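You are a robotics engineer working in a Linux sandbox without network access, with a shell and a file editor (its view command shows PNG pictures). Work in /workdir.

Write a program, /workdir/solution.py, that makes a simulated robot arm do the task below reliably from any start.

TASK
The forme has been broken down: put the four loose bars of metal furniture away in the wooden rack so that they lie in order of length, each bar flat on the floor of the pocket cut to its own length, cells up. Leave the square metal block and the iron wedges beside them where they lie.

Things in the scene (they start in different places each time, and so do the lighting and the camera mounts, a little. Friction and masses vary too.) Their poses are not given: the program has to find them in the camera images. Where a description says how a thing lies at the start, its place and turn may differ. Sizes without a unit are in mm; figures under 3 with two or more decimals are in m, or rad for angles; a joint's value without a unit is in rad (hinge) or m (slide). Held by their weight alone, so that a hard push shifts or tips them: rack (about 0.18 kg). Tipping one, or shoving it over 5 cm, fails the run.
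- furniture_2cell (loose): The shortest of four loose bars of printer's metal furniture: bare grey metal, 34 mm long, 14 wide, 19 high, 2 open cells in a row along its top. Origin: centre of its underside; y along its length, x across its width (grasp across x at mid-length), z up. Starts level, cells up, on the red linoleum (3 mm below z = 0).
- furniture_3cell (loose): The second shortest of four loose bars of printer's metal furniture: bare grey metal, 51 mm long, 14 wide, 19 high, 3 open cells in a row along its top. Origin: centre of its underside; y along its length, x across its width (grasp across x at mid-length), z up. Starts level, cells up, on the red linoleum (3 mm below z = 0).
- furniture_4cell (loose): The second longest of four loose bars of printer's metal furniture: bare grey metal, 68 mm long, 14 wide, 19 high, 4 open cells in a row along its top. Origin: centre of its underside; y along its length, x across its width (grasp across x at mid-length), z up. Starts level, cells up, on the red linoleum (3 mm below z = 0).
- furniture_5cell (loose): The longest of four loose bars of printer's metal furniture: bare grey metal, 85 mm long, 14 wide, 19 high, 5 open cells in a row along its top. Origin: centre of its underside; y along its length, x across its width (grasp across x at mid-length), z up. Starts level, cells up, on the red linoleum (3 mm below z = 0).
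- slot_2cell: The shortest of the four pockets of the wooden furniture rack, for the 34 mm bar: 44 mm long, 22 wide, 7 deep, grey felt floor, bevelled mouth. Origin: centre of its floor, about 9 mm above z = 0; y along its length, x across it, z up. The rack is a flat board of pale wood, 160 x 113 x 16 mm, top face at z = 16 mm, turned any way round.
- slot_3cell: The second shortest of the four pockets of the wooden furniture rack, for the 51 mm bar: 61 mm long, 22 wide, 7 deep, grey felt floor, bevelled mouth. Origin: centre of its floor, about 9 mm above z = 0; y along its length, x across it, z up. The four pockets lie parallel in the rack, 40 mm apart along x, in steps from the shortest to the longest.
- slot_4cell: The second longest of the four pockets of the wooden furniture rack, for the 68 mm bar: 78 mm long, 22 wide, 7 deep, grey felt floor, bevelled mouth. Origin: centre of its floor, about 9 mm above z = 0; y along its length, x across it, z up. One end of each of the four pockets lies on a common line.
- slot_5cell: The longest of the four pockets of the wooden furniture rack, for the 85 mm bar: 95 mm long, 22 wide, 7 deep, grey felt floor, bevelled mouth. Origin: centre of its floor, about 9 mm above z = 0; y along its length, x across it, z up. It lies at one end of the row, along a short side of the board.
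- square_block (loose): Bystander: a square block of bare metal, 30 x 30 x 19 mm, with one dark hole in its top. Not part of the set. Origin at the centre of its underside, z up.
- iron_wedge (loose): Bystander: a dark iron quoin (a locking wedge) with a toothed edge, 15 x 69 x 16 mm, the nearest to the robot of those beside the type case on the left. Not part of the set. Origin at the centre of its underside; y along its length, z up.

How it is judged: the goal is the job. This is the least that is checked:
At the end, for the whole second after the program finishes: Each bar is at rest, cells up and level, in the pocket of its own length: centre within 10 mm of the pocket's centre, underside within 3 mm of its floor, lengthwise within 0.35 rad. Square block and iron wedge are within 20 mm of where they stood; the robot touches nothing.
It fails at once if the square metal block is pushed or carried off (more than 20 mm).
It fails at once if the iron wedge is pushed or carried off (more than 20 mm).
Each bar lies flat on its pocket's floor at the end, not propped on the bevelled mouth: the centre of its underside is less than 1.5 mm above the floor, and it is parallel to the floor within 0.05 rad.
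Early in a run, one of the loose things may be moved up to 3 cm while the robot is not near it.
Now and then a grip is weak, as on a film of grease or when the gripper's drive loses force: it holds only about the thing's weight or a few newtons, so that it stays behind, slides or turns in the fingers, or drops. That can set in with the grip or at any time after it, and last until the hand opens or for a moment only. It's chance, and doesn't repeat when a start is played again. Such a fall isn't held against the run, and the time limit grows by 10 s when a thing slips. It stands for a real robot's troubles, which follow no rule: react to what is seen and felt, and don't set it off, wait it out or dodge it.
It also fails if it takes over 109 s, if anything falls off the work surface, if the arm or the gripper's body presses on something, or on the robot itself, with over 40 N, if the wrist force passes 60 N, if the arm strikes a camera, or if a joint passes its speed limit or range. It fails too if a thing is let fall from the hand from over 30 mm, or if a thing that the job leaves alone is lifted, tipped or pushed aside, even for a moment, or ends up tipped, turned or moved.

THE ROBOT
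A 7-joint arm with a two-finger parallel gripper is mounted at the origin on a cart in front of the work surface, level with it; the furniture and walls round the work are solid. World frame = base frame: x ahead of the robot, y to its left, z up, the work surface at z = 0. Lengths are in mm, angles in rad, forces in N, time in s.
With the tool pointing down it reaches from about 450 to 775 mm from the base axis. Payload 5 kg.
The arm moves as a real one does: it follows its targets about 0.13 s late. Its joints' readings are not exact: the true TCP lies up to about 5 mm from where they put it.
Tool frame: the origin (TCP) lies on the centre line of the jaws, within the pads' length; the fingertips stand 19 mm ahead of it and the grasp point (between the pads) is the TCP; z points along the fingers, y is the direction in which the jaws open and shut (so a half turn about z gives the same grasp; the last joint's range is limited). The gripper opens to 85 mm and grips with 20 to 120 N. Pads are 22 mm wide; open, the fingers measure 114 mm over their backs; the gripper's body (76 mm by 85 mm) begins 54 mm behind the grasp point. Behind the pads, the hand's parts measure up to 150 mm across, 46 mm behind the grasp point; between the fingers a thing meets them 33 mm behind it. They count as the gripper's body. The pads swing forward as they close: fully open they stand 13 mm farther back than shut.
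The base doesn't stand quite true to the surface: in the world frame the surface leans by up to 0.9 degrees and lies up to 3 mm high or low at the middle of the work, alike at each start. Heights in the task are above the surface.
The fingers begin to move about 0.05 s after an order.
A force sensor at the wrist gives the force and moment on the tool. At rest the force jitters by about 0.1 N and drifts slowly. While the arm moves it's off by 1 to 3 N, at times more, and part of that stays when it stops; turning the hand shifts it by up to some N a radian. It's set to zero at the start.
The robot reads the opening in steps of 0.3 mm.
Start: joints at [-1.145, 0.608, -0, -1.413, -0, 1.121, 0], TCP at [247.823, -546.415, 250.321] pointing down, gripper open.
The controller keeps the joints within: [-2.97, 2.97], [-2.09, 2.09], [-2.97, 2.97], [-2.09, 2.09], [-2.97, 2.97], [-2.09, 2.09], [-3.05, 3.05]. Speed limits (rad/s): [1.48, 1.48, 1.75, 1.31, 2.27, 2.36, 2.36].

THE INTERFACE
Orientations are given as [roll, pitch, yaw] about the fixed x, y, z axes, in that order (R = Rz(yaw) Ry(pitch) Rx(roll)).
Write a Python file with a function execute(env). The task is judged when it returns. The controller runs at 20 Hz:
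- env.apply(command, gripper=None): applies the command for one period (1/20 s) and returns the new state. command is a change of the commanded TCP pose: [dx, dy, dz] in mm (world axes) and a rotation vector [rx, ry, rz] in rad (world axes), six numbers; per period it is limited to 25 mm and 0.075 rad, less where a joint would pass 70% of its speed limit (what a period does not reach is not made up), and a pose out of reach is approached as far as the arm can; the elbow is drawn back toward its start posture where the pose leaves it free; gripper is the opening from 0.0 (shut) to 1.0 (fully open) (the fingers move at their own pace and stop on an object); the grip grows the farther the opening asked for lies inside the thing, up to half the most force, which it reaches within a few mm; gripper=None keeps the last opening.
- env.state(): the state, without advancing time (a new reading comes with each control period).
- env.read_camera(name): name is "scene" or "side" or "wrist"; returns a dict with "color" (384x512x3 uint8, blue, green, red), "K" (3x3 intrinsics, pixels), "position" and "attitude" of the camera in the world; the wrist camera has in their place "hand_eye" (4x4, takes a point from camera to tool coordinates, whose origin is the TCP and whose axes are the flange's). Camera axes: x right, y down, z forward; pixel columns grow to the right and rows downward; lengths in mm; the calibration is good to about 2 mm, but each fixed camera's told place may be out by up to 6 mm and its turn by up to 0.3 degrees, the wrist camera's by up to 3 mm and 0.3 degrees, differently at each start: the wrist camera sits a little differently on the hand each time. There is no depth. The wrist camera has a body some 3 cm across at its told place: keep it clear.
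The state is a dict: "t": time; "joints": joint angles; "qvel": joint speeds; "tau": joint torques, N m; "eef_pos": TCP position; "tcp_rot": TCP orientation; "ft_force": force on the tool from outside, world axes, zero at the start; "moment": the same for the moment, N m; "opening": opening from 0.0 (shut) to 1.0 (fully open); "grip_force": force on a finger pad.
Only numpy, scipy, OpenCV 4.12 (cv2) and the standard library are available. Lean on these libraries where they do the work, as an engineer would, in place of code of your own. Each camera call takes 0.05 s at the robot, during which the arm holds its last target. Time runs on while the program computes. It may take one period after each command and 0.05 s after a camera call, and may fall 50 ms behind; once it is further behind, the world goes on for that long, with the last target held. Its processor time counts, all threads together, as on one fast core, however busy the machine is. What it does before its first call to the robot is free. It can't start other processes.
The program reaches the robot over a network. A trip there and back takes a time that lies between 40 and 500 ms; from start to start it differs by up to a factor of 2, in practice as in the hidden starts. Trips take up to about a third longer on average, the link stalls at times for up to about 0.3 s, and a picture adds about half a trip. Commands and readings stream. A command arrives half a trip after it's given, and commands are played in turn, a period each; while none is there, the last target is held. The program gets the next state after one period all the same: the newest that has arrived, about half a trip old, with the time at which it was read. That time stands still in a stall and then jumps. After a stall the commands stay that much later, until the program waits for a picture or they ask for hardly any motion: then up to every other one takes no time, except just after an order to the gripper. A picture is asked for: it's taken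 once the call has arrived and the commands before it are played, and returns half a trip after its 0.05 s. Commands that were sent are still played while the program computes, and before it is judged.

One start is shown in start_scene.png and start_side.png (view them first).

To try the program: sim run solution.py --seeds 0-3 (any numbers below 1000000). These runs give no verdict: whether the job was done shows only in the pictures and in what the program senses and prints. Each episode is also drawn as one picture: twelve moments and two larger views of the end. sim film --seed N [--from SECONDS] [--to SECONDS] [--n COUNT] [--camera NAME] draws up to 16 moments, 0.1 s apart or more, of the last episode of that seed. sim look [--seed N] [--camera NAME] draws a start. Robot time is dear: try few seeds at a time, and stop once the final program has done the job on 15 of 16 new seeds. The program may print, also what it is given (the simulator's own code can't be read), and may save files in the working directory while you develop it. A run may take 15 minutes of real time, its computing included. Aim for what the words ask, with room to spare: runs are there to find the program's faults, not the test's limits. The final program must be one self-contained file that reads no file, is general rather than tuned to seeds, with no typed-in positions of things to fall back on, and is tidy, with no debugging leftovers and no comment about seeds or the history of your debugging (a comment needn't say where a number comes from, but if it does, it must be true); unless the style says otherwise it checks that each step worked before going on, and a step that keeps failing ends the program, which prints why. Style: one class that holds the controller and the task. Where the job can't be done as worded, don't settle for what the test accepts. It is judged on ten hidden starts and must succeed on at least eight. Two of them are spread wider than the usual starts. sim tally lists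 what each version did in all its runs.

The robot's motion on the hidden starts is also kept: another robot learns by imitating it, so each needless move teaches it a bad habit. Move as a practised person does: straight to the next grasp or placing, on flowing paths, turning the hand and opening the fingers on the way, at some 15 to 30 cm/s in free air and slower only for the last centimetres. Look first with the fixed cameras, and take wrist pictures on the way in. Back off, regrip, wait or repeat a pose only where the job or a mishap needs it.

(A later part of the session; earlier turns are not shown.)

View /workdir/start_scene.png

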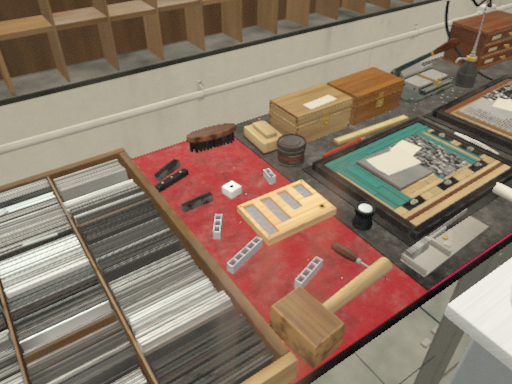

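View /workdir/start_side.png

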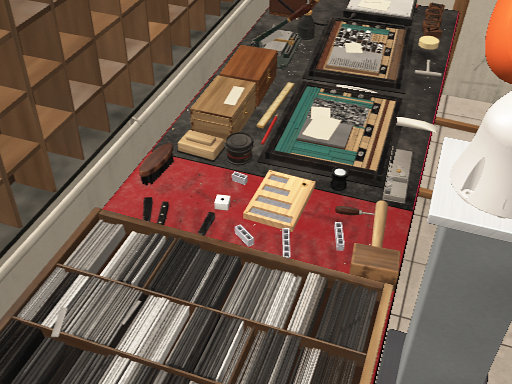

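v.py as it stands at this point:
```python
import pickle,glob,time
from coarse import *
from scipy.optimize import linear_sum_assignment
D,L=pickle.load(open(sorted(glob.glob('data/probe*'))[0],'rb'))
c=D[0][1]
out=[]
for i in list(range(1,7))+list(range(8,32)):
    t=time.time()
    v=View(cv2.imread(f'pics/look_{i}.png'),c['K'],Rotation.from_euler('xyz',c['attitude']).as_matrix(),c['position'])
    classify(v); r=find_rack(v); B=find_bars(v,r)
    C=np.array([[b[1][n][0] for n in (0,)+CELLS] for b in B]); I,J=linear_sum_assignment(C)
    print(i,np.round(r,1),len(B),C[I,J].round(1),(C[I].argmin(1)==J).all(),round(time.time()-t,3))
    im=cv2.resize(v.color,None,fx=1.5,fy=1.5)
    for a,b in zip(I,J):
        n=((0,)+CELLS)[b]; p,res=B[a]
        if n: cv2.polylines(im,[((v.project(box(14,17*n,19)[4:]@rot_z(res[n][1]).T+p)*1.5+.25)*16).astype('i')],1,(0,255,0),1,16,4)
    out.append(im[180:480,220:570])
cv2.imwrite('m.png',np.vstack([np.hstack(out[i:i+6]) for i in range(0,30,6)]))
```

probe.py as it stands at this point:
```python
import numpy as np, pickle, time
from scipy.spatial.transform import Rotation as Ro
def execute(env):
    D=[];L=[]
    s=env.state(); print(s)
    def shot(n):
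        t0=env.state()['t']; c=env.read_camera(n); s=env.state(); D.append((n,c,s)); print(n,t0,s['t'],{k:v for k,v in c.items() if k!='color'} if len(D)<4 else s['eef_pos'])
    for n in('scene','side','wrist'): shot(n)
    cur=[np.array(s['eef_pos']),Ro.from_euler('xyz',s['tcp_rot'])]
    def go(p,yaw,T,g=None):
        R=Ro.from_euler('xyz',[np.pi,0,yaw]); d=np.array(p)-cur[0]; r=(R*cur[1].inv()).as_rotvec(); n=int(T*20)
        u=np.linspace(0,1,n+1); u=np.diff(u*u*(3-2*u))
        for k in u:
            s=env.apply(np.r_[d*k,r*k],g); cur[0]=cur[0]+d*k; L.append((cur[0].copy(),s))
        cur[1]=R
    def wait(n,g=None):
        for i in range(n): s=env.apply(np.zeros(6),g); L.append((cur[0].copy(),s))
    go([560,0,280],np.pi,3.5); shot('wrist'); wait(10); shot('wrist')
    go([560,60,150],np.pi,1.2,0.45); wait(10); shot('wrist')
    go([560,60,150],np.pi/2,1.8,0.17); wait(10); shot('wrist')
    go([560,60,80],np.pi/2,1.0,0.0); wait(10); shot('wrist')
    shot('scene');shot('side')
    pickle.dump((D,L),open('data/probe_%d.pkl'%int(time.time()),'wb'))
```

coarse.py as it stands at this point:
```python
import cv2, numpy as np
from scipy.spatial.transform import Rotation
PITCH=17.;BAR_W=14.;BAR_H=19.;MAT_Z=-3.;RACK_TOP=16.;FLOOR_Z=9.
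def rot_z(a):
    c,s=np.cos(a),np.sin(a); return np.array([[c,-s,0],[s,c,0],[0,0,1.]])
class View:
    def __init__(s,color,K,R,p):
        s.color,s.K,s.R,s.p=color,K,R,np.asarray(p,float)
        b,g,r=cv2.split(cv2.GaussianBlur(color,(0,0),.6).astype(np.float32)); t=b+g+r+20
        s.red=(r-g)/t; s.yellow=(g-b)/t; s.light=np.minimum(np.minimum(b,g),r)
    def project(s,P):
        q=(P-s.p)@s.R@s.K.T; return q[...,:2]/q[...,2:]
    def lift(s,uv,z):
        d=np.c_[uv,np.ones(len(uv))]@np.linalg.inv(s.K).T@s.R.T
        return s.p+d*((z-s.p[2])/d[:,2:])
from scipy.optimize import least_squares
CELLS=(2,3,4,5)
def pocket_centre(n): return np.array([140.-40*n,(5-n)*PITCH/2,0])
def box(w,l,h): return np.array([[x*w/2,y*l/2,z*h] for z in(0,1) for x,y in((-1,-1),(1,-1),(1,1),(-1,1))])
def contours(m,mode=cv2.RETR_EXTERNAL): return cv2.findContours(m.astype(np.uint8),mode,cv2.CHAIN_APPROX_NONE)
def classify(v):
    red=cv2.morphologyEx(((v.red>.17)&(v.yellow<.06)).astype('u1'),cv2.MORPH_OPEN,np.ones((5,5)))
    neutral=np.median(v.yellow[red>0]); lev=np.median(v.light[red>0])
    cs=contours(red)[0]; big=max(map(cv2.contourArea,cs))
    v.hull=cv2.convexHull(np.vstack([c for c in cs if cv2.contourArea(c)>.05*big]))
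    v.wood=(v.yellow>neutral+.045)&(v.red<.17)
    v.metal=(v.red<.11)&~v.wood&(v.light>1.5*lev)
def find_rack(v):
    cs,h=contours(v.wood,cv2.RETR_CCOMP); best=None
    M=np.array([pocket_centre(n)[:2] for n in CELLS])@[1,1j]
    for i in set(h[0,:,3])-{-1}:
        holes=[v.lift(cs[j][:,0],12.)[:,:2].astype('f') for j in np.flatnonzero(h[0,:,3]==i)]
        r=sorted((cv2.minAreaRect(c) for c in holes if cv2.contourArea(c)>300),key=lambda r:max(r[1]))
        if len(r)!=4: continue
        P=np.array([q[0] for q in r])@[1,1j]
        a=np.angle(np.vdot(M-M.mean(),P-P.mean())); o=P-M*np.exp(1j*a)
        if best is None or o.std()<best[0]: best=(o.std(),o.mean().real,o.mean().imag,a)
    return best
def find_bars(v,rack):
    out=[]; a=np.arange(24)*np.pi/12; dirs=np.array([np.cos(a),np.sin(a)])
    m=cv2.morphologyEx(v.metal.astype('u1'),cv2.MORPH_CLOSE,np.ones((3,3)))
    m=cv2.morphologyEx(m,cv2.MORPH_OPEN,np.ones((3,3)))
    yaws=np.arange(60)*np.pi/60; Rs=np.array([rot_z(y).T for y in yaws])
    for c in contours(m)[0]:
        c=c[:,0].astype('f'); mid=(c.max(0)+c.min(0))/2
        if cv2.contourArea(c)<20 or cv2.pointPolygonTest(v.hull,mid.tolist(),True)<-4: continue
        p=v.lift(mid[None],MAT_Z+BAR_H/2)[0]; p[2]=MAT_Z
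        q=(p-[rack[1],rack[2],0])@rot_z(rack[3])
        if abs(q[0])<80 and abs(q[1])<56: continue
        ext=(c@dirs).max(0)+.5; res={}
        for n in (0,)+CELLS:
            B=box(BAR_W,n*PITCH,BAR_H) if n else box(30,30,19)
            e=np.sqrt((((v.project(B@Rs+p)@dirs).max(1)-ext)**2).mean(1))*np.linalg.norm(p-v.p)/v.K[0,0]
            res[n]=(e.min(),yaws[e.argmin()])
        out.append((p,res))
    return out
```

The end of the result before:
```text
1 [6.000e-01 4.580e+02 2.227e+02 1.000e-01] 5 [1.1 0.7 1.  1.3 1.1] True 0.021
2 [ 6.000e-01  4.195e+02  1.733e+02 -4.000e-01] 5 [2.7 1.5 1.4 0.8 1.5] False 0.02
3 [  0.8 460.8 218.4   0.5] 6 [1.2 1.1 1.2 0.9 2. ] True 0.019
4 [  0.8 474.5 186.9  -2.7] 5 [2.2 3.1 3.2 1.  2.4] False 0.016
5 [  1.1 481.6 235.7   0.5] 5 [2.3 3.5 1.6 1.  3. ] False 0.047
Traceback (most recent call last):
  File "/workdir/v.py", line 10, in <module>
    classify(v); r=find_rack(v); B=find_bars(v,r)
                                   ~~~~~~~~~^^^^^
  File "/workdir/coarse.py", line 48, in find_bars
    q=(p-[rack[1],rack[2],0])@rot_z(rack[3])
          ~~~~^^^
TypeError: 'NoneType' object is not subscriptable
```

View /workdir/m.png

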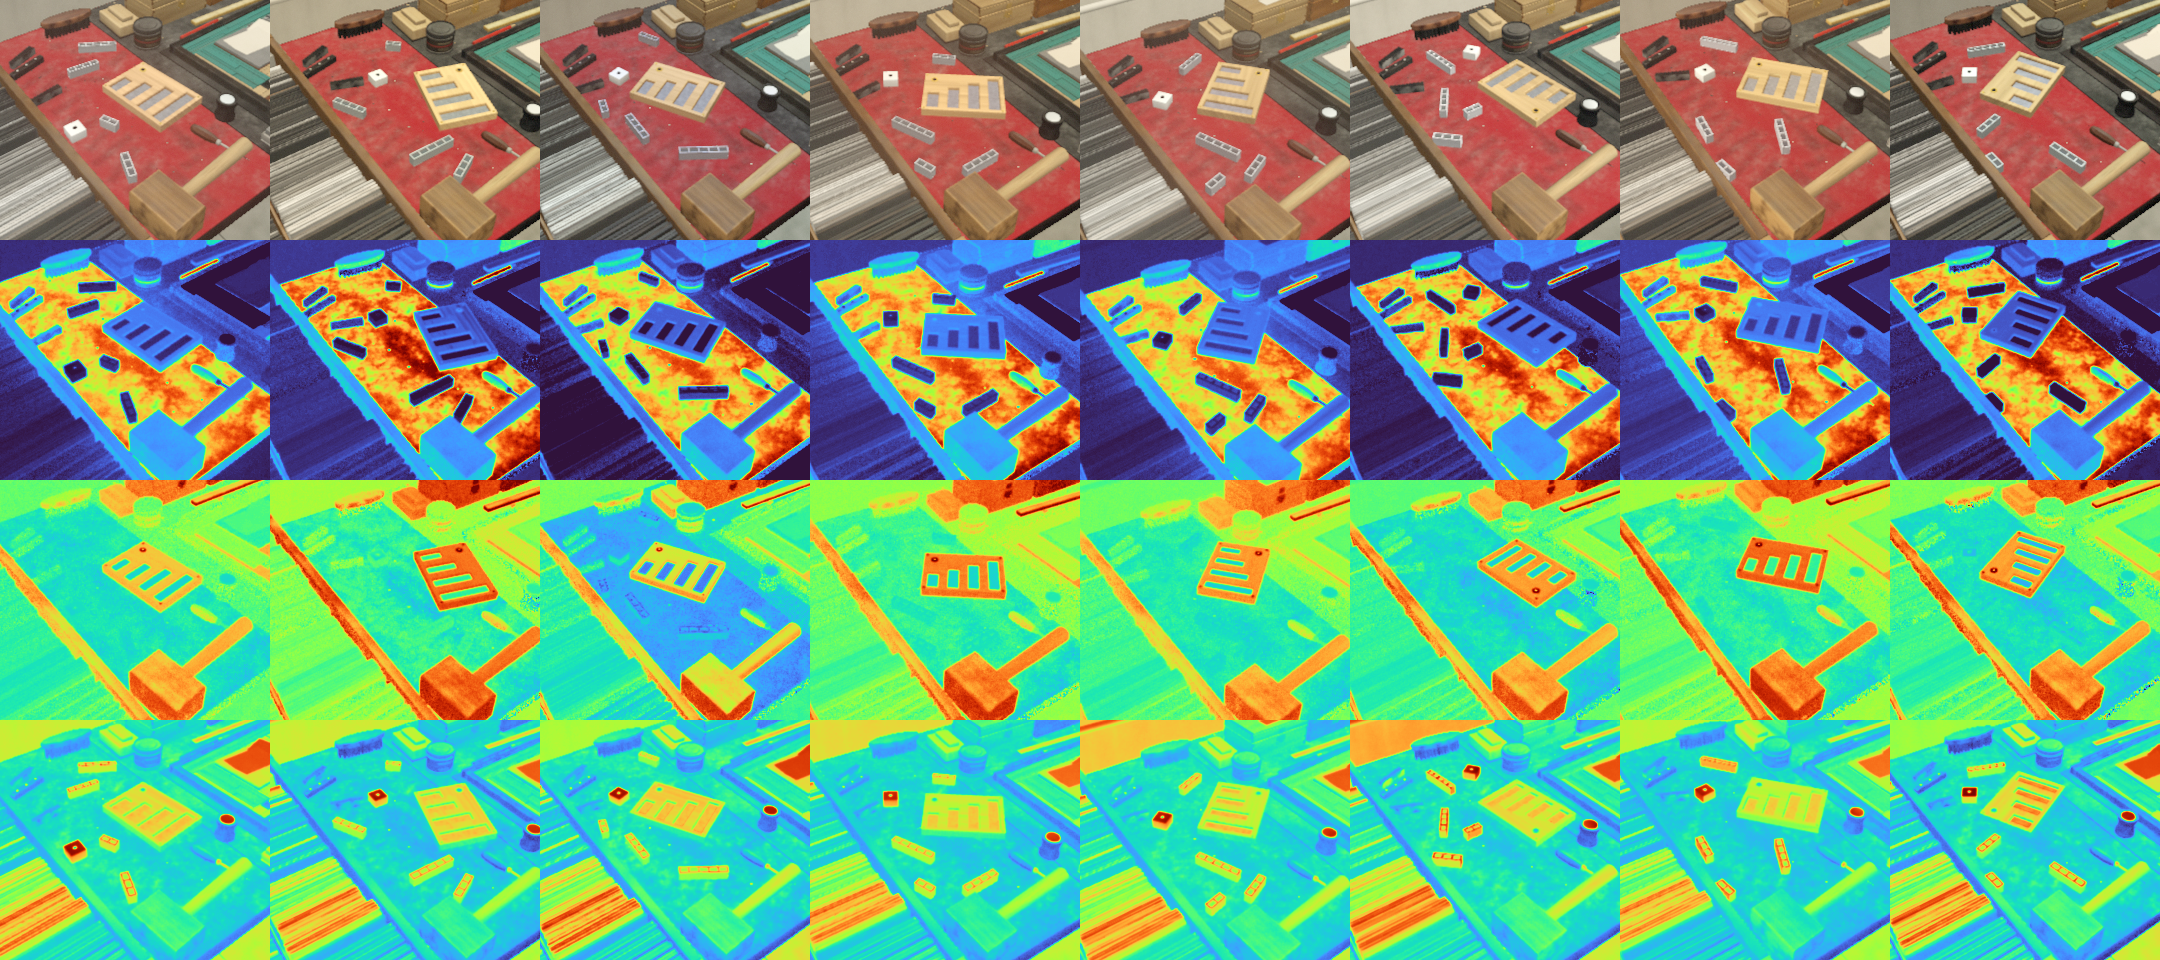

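```bash
cd /workdir; cat >> coarse.py <<'E'
def rectify(v,img,origin,z,step,size):
    H=v.K@v.R.T@np.array([[step,0,origin[0]-v.p[0]],[0,step,origin[1]-v.p[1]],[0,0,z-v.p[2]]])
    return cv2.warpPerspective(img,H,size,flags=cv2.INTER_LINEAR|cv2.WARP_INVERSE_MAP)
def find_rack(v):
    step=3.
    c=v.lift(v.hull[:,0],MAT_Z)[:,:2]; lo=c.min(0)-130; size=tuple(((c.max(0)+130-lo)/step).astype(int))
    top=rectify(v,cv2.GaussianBlur(v.wood.astype('f'),(0,0),.7),lo,14.,step,size)
    g=np.arange(-36,37)*step; X,Y=np.meshgrid(g,g)
    T=np.where((abs(X)<80)&(abs(Y)<56.5),1.,np.where((abs(X)<90)&(abs(Y)<66),-1.,0))
    for n in CELLS:
        x,y,_=pocket_centre(n); T[(abs(X-x)<11)&(abs(Y-y)<n*8.5+5)]=-2
    T=T.astype('f')/T[T>0].sum().astype('f'); best=(-9,)
    for a in range(0,360,5):
        _,s,_,l=cv2.minMaxLoc(cv2.matchTemplate(top,cv2.warpAffine(T,cv2.getRotationMatrix2D((36,36),-a,1),T.shape),cv2.TM_CCORR))
        if s>best[0]: best=(s,*(lo+(np.array(l)+36)*step),np.radians(a))
    return best
E
sed -i 's/v.red<.11)&~v.wood&(v.light>1.5/v.red<.15)\&~v.wood\&(v.light>1.4/' coarse.py; sed -i '2a np.set_printoptions(suppress=True)' v.py; python3 v.py
```

View /workdir/m.png

```text
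1 [  0.5 455.3 223.6   0.1] 5 [0.6 0.9 0.7 1.  0.6] True 0.065
2 [  0.4 419.8 175.8   5.9] 6 [2.1 1.3 1.  0.8 0.9] True 0.06
3 [  0.5 459.3 219.8   0.5] 6 [1.4 0.7 0.8 0.9 1.6] True 0.055
4 [  0.5 472.4 185.9   3.6] 5 [1.1 1.9 1.9 0.8 1.6] True 0.054
5 [  0.5 479.6 239.3   0.5] 5 [1.6 1.7 1.4 0.9 1.7] True 0.054
6 [  0.5 415.7 197.8   1.7] 5 [2.4 3.2 2.4 1.4 3.1] False 0.054
8 [  0.5 475.  263.6   2.4] 5 [1.4 2.  0.9 1.  1.7] True 0.054
9 [  0.5 447.7 250.    1.4] 5 [1.8 3.9 1.2 5.8 4. ] False 0.054
10 [  0.5 421.  236.9   4.9] 5 [1.5 2.8 2.5 1.8 2.3] True 0.054
11 [  0.5 475.4 238.6   4.9] 6 [0.6 1.4 1.4 1.2 1.6] True 0.054
12 [  0.6 452.2 220.4   0.9] 6 [0.5 1.8 1.  0.9 1. ] True 0.055
13 [  0.4 419.3 171.3   0.1] 7 [1.3 0.6 0.7 0.7 1.5] True 0.055
14 [  0.6 499.  222.3   1.1] 5 [1.3 1.3 3.2 0.9 0.7] True 0.054
15 [  0.5 472.8 218.7   1.6] 5 [ 0.9 12.1  1.2  3.9 11.6] False 0.055
16 [  0.5 458.  211.7   5.3] 5 [0.9 1.5 1.4 0.9 2.2] True 0.054
17 [  0.5 453.5 209.5   0.3] 5 [1.1 1.4 1.2 1.  1.1] True 0.055
18 [  0.5 431.9 242.7   2.1] 5 [1.9 2.8 2.3 1.  1.5] True 0.055
19 [  0.4 521.6 235.5   2.3] 6 [1.6 0.9 0.4 0.7 0.7] True 0.055
20 [  0.5 487.3 192.3   0.5] 5 [1.6 1.9 2.4 1.3 1.2] True 0.054
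21 [  0.5 456.2 207.7   0.3] 6 [1.2 1.3 1.5 0.7 0.8] True 0.055
22 [  0.4 435.1 175.6   3.3] 6 [1.1 0.8 1.5 1.2 0.8] True 0.055
23 [  0.5 489.2 193.4   0.5] 5 [1.6 1.8 1.9 1.5 0.8] True 0.055
24 [  0.5 468.9 212.9   4. ] 6 [1.6 1.6 5.1 1.5 1.4] False 0.056
25 [  0.5 465.8 183.2   0.6] 6 [1.1 1.4 1.2 1.3 1. ] True 0.055
26 [  0.5 485.1 296.4   3.1] 6 [2.2 0.9 1.8 2.4 1.2] True 0.056
27 [  0.5 405.5 191.5   2.2] 6 [1.8 1.7 1.2 0.8 1. ] True 0.055
28 [  0.5 461.5 214.7   4.5] 6 [1.  0.8 1.1 1.1 1.1] True 0.054
29 [  0.5 506.7 228.6   2. ] 5 [2.3 1.7 1.3 0.6 1. ] True 0.055
30 [  0.5 425.1 242.    0.2] 5 [1.6 3.2 1.3 1.2 1.4] False 0.054
31 [  0.5 452.9 236.6   1.7] 6 [1.3 2.6 1.8 1.3 1.2] True 0.054
```

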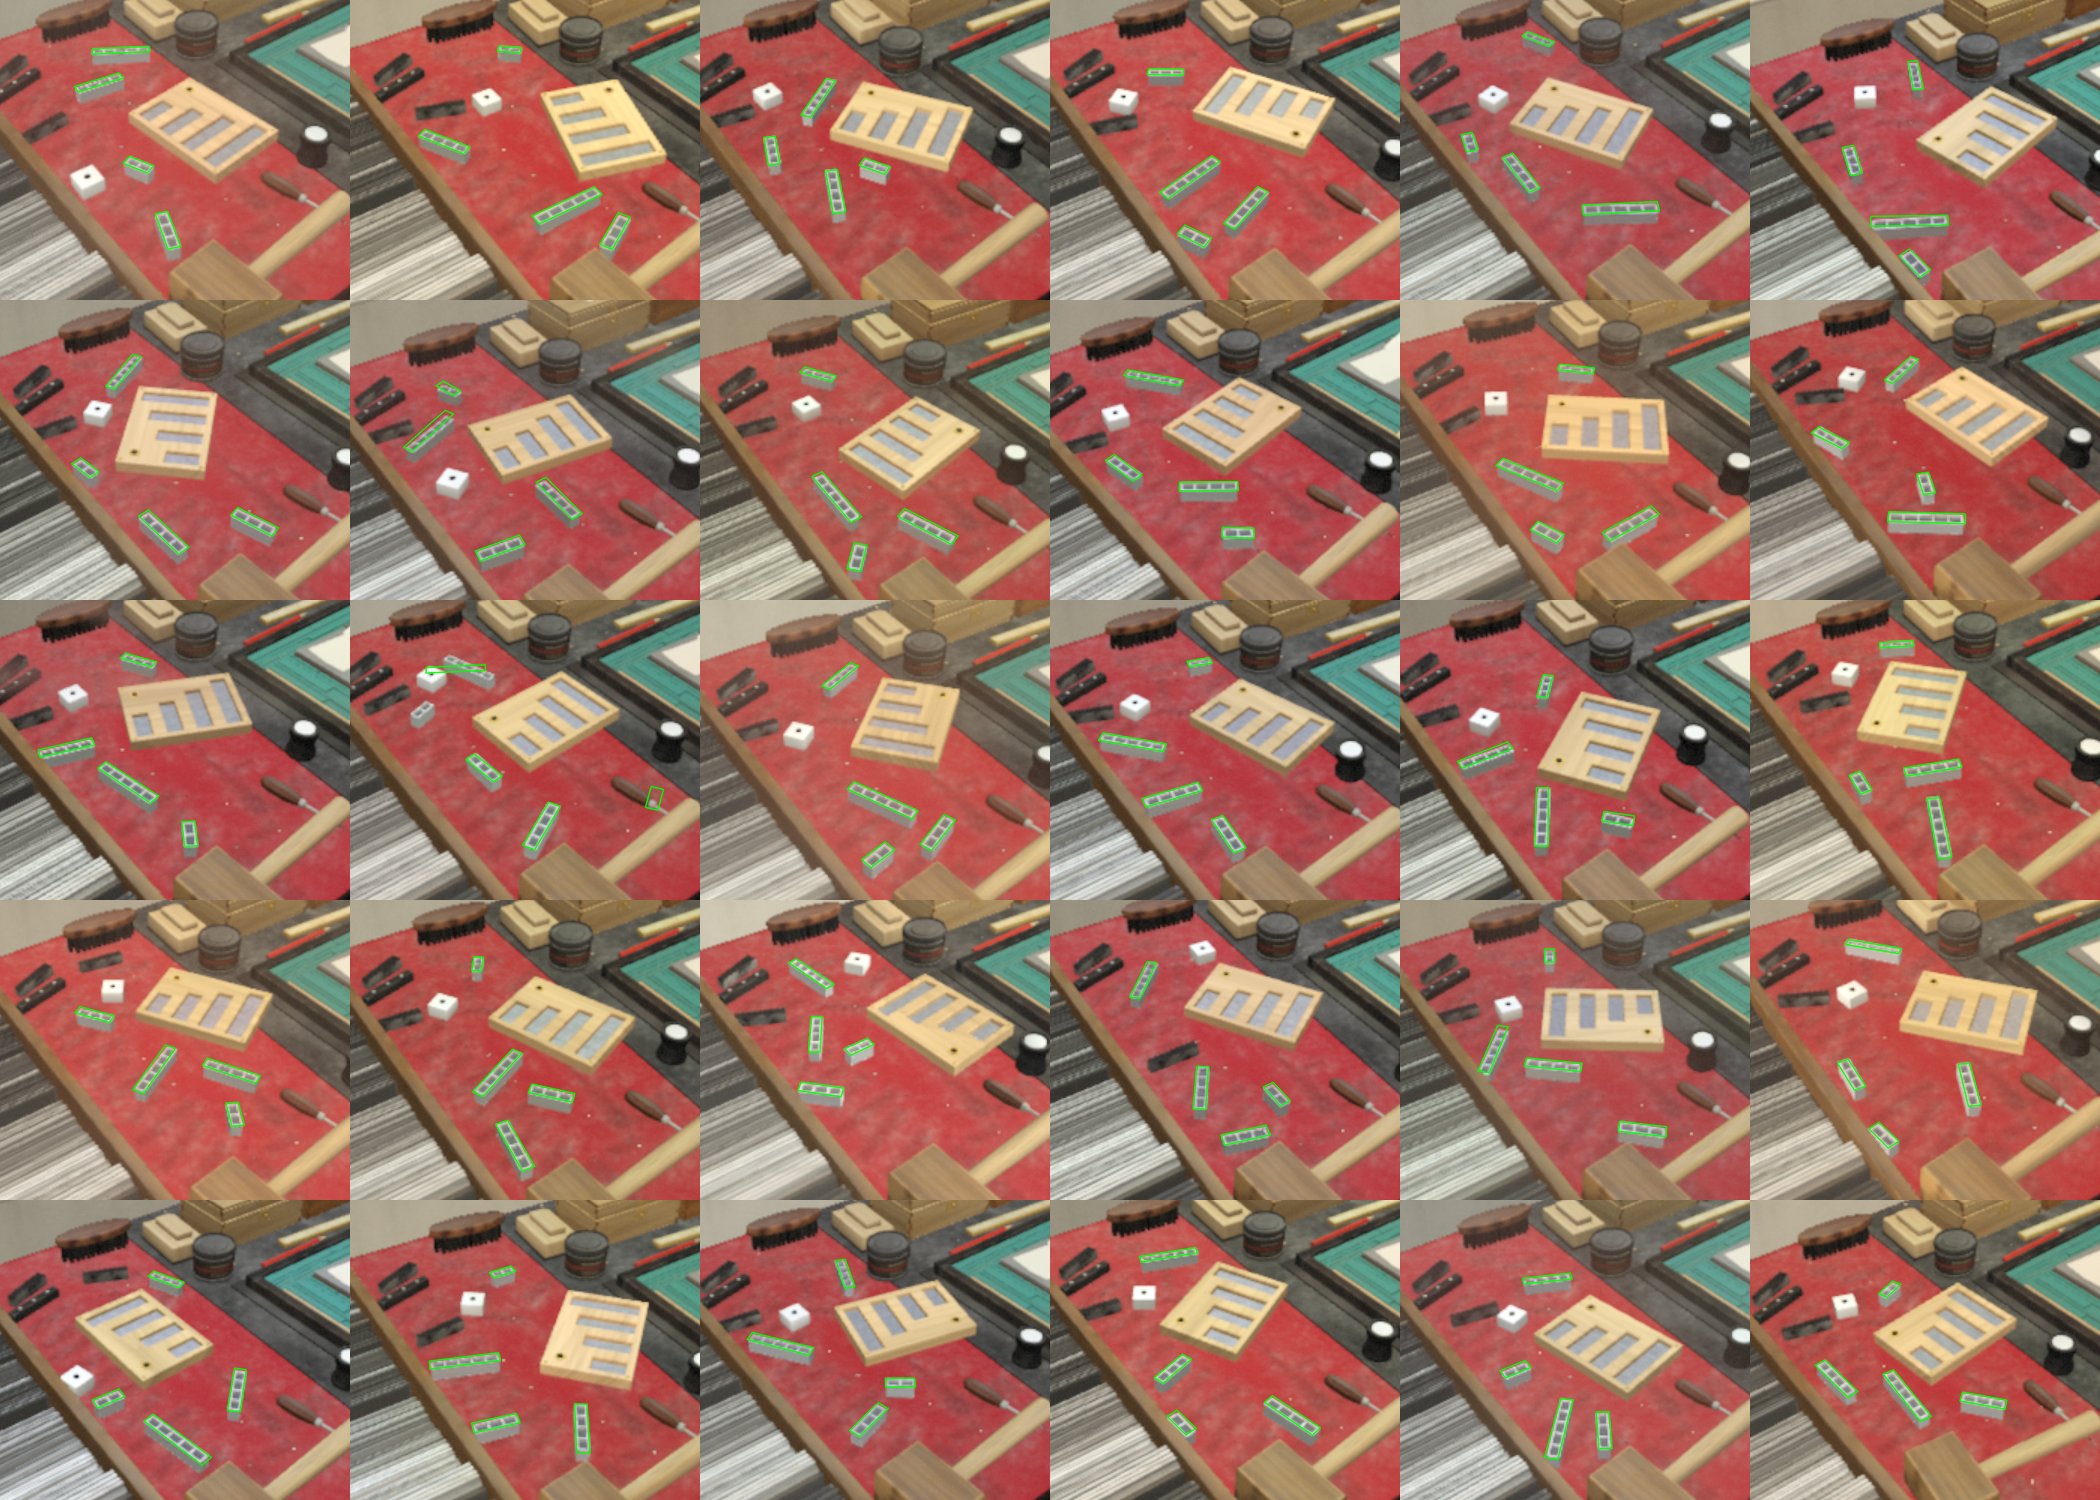

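```bash
cd /workdir; cp coarse.py probe.py; cat >> probe.py <<'E'
import pickle,time
from scipy.optimize import linear_sum_assignment
def execute(env):
    D=[]
    s=env.state()
    def shot(n):
        s0=env.state(); c=env.read_camera(n); s=env.state(); D.append((n,c,s,s0)); return c
    for n in('scene','side','wrist'): shot(n)
    c=D[0][1]
    v=View(c['color'],c['K'],Rotation.from_euler('xyz',c['attitude']).as_matrix(),c['position'])
    classify(v); r=find_rack(v); B=find_bars(v,r)
    C=np.array([[b[1][n][0] for n in (0,)+CELLS] for b in B]); I,J=linear_sum_assignment(C)
    cur=np.r_[s['eef_pos'],s['tcp_rot'][2]]
    def go(p,T,g=None):
        d=np.array(p)-cur; n=int(max(T,abs(d[3])*1.3)*20)
        u=np.linspace(0,1,n+1); u=np.diff(u*u*(3-2*u))
        for k in u: env.apply(np.r_[d[:3],0,0,d[3]]*k,g)
        cur[:]=p
    def wait(n,g=None):
        for i in range(n): env.apply(np.zeros(6),g)
    near=lambda a,b: b+(a-b+np.pi/2)%np.pi-np.pi/2
    go([r[1],r[2]+30,250,-1.2],3.5); shot('wrist'); wait(5); shot('wrist')
    for a,b in zip(I,J):
        if b in(1,4):
            p,res=B[a]; go([p[0],p[1],90,near(res[b+1][1]+np.pi/2,.3)],1.4,.45); shot('wrist'); wait(4); shot('wrist')
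    for n,k in((5,0),(2,1)):
        p=rot_z(r[3])@pocket_centre(n)+[r[1],r[2],0]
        go([p[0],p[1],80,near(r[3]+np.pi/2,1.5-2*k)],1.4,.17); shot('wrist'); wait(4); shot('wrist')
    pickle.dump(D,open('data/p2_%d.pkl'%int(r[1]),'wb'))
E
for s in 1 14 20; do sim run probe.py --seeds $s; done
cat > v.py <<'E'
import pickle,glob,cv2,numpy as np
out=[]
for f in sorted(glob.glob('data/p2*')):
    D=pickle.load(open(f,'rb')); out.append(np.vstack([D[i][1]['color'] for i in (4,6,8,10,12)]))
    print([round(d[2]['t']-d[3]['t'],3) for d in D], D[2][1]['hand_eye'][:3,3],D[2][1]['K'][[0,0,1],[0,2,2]])
cv2.imwrite('m.png',np.hstack(out))
E
python3 v.py
```

View /workdir/m.png

```text
seed 1: ran (18.19 s, 0.05 s of it while the program computed)
  peaks (forces smoothed over 0.04 s; joint_speed as a share of its limit): {'wrist_N': 1.67, 'joint_speed': 0.69}
seed 1 drawn, picture: /workdir/pics/film_2_1.png
1 run
seed 14: ran (16.31 s)
  peaks (forces smoothed over 0.04 s; joint_speed as a share of its limit): {'wrist_N': 0.81, 'joint_speed': 0.45}
seed 14 drawn, picture: /workdir/pics/film_3_14.png
1 run
seed 20: ran (19.85 s, 0.05 s of it while the program computed)
  peaks (forces smoothed over 0.04 s; joint_speed as a share of its limit): {'wrist_N': 4.63, 'joint_speed': 0.46}
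seed 20 drawn, picture: /workdir/pics/film_4_20.png
1 run
[0.1, 0.142, 0.133, 0.158, 0.142, 0.142, 0.133, 0.133, 0.142, 0.142, 0.133, 0.175, 0.15] [  68.51112614    7.0287401  -122.94148737] [351.94607377 257.82857519 193.99517987]
[0.133, 0.183, 0.167, 0.317, 0.183, 0.175, 0.175, 0.167, 0.183, 0.175, 0.183, 0.192, 0.175] [  68.51298003    7.02896067 -122.94241411] [351.94607377 257.82857519 193.99517987]
[0.125, 0.158, 0.15, 0.158, 0.158, 0.158, 0.167, 0.158, 0.158, 0.158, 0.158, 0.158, 0.167] [  68.51150287    7.0289771  -122.94195486] [351.94607377 257.82857519 193.99517987]
```

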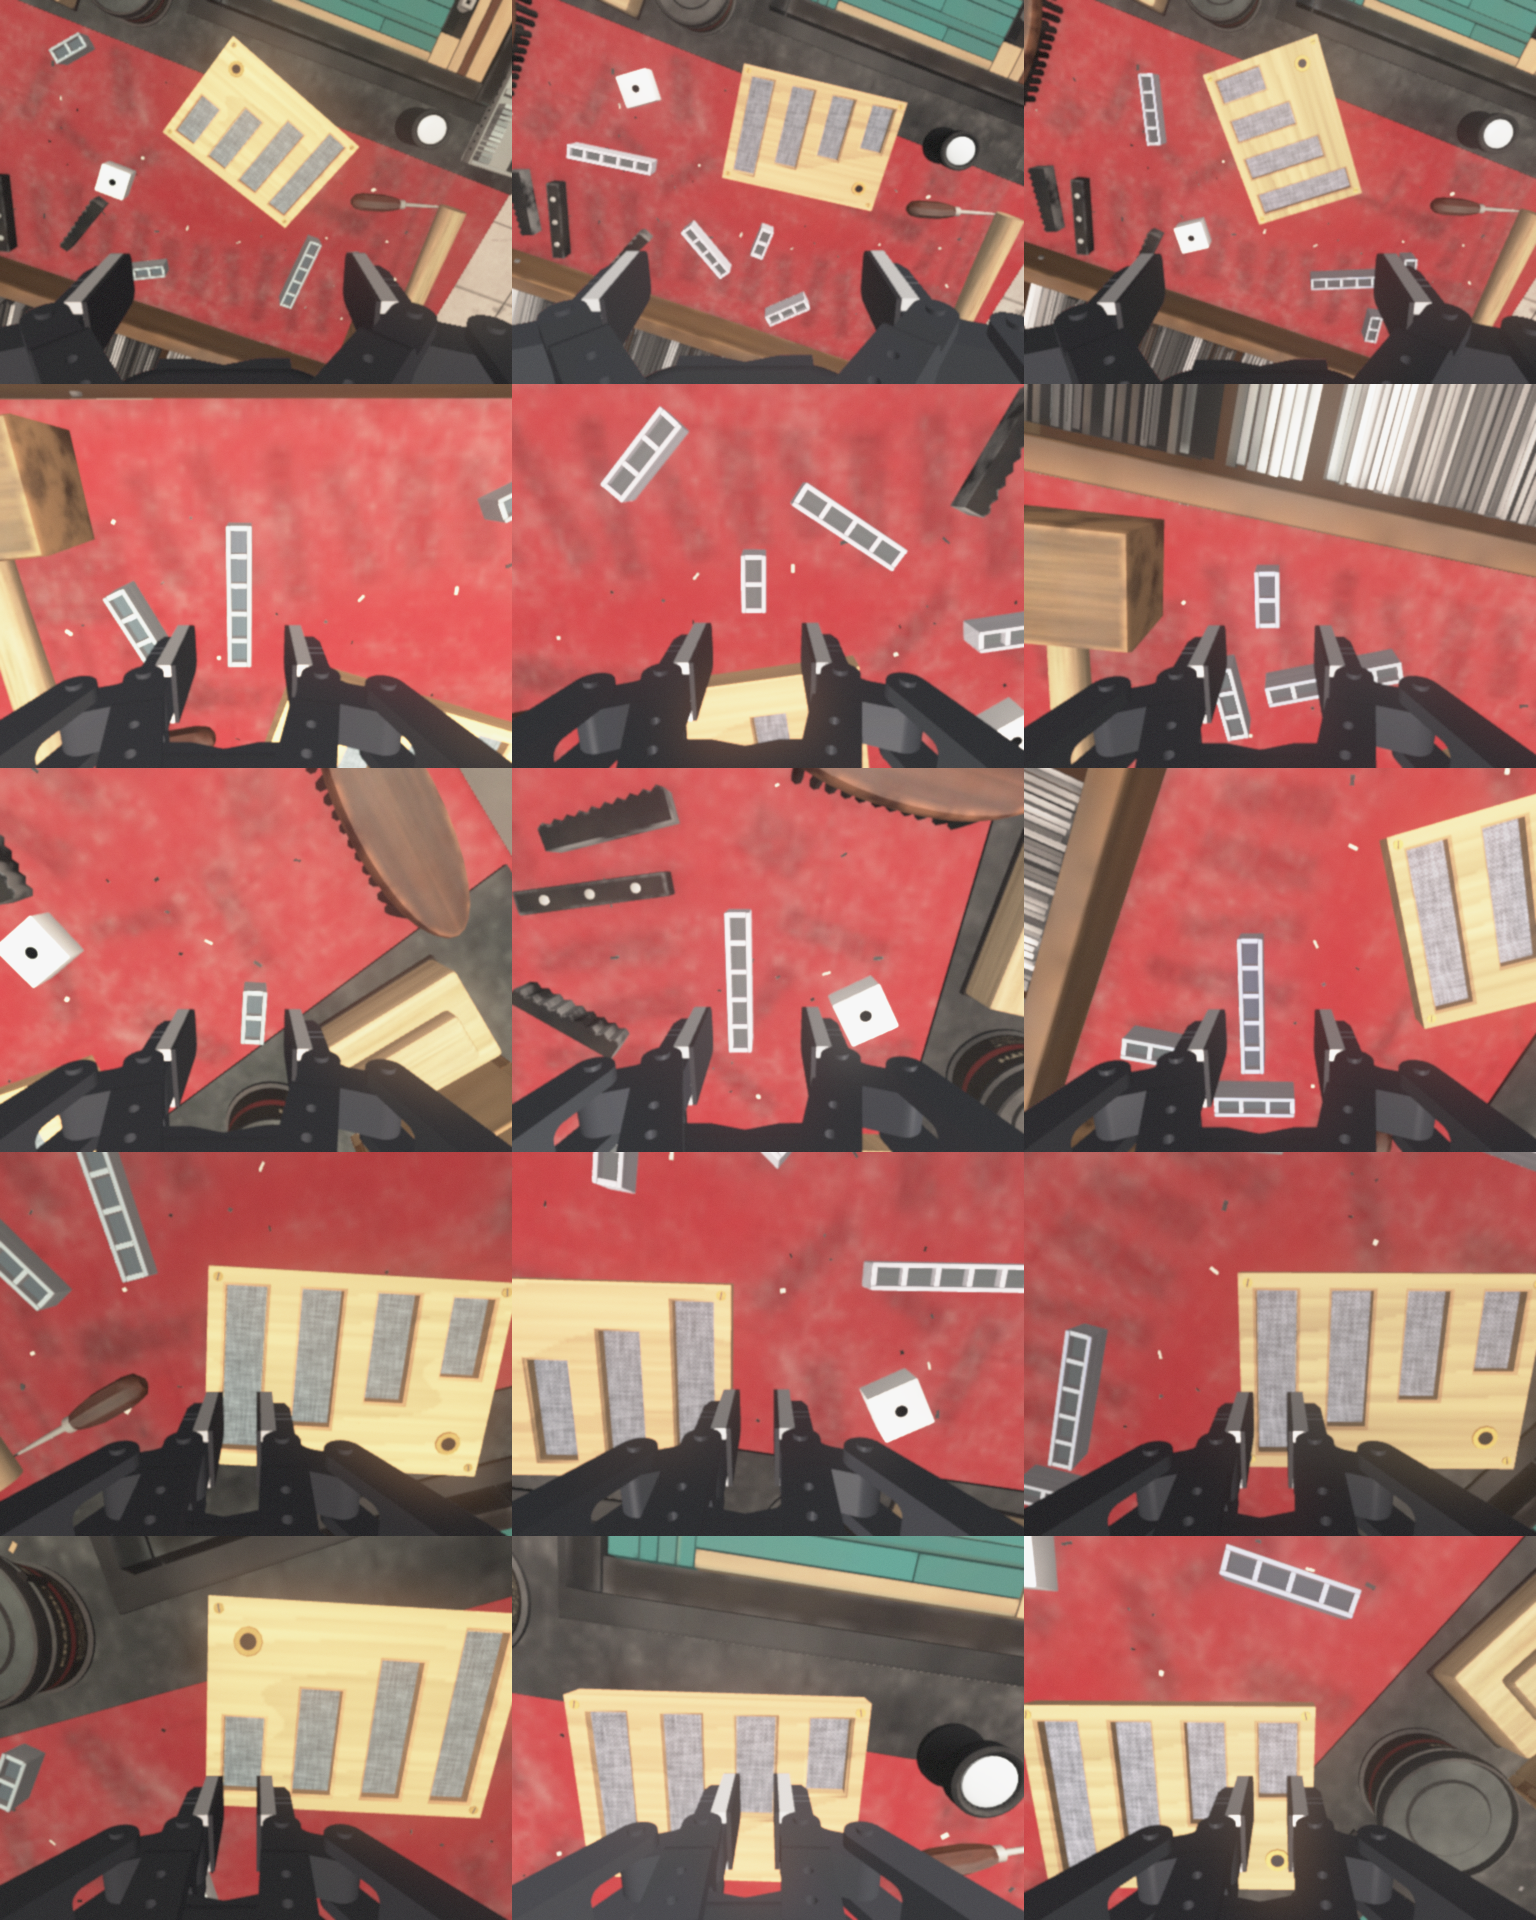

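```bash
cd /workdir; cat > v.py <<'E'
import pickle,glob
from coarse import *
Ds=[pickle.load(open(f,'rb')) for f in sorted(glob.glob('data/p2*'))]
def wv(d):
    n,c,s=d[:3]
    if n!='wrist': return View(c['color'],c['K'],Rotation.from_euler('xyz',c['attitude']).as_matrix(),c['position'])
    R=Rotation.from_euler('xyz',s['tcp_rot']).as_matrix(); H=c['hand_eye']
    return View(c['color'],c['K'],R@H[:3,:3],s['eef_pos']+R@H[:3,3])
for D in Ds:
    for i in (0,1,4,10,12):
        v=wv(D[i]); classify(v); print(i,np.round(find_rack(v),2))
z=lambda im,x,y,w,h,f: cv2.resize(im[y:y+h,x:x+w],None,fx=f,fy=f,interpolation=cv2.INTER_CUBIC)
r1=np.hstack([z(Ds[0][6][1]['color'],210,130,60,160,4),z(Ds[1][8][1]['color'],200,130,60,160,4),z(Ds[2][8][1]['color'],200,160,60,160,4),z(Ds[2][10][1]['color'],212,115,300,160,4)])
r2=np.hstack([z(D[2][1]['color'],x,245,80,80,4) for D in Ds for x in(65,340)])
r3=np.hstack([z(D[10][1]['color'],200,230,80,70,8) for D in Ds])
cv2.imwrite('m.png',np.vstack([r1,r2,r3]))
E
python3 v.py
```

View /workdir/m.png

```text
0 [4.0000e-01 4.6062e+02 2.0467e+02 6.0200e+00]
1 [  0.44 416.87 196.43   6.02]
4 [  0.69 462.56 206.41   5.93]
10 [  0.61 458.93 205.67   5.93]
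12 [  0.69 461.57 206.22   5.93]
0 [4.5000e-01 5.0548e+02 2.1292e+02 3.3200e+00]
1 [  0.52 476.05 189.97   3.32]
4 [  0.74 468.39 202.2    3.32]
10 [4.9000e-01 5.0795e+02 2.1180e+02 3.3200e+00]
12 [3.6000e-01 4.6752e+02 2.0300e+02 3.3200e+00]
0 [4.9000e-01 5.1587e+02 2.2111e+02 5.4100e+00]
1 [4.2000e-01 5.2264e+02 2.1915e+02 5.4100e+00]
4 [  0.75 516.23 221.15   5.41]
10 [  0.67 519.96 218.4    5.41]
12 [4.4000e-01 5.1832e+02 2.1881e+02 5.4100e+00]
```

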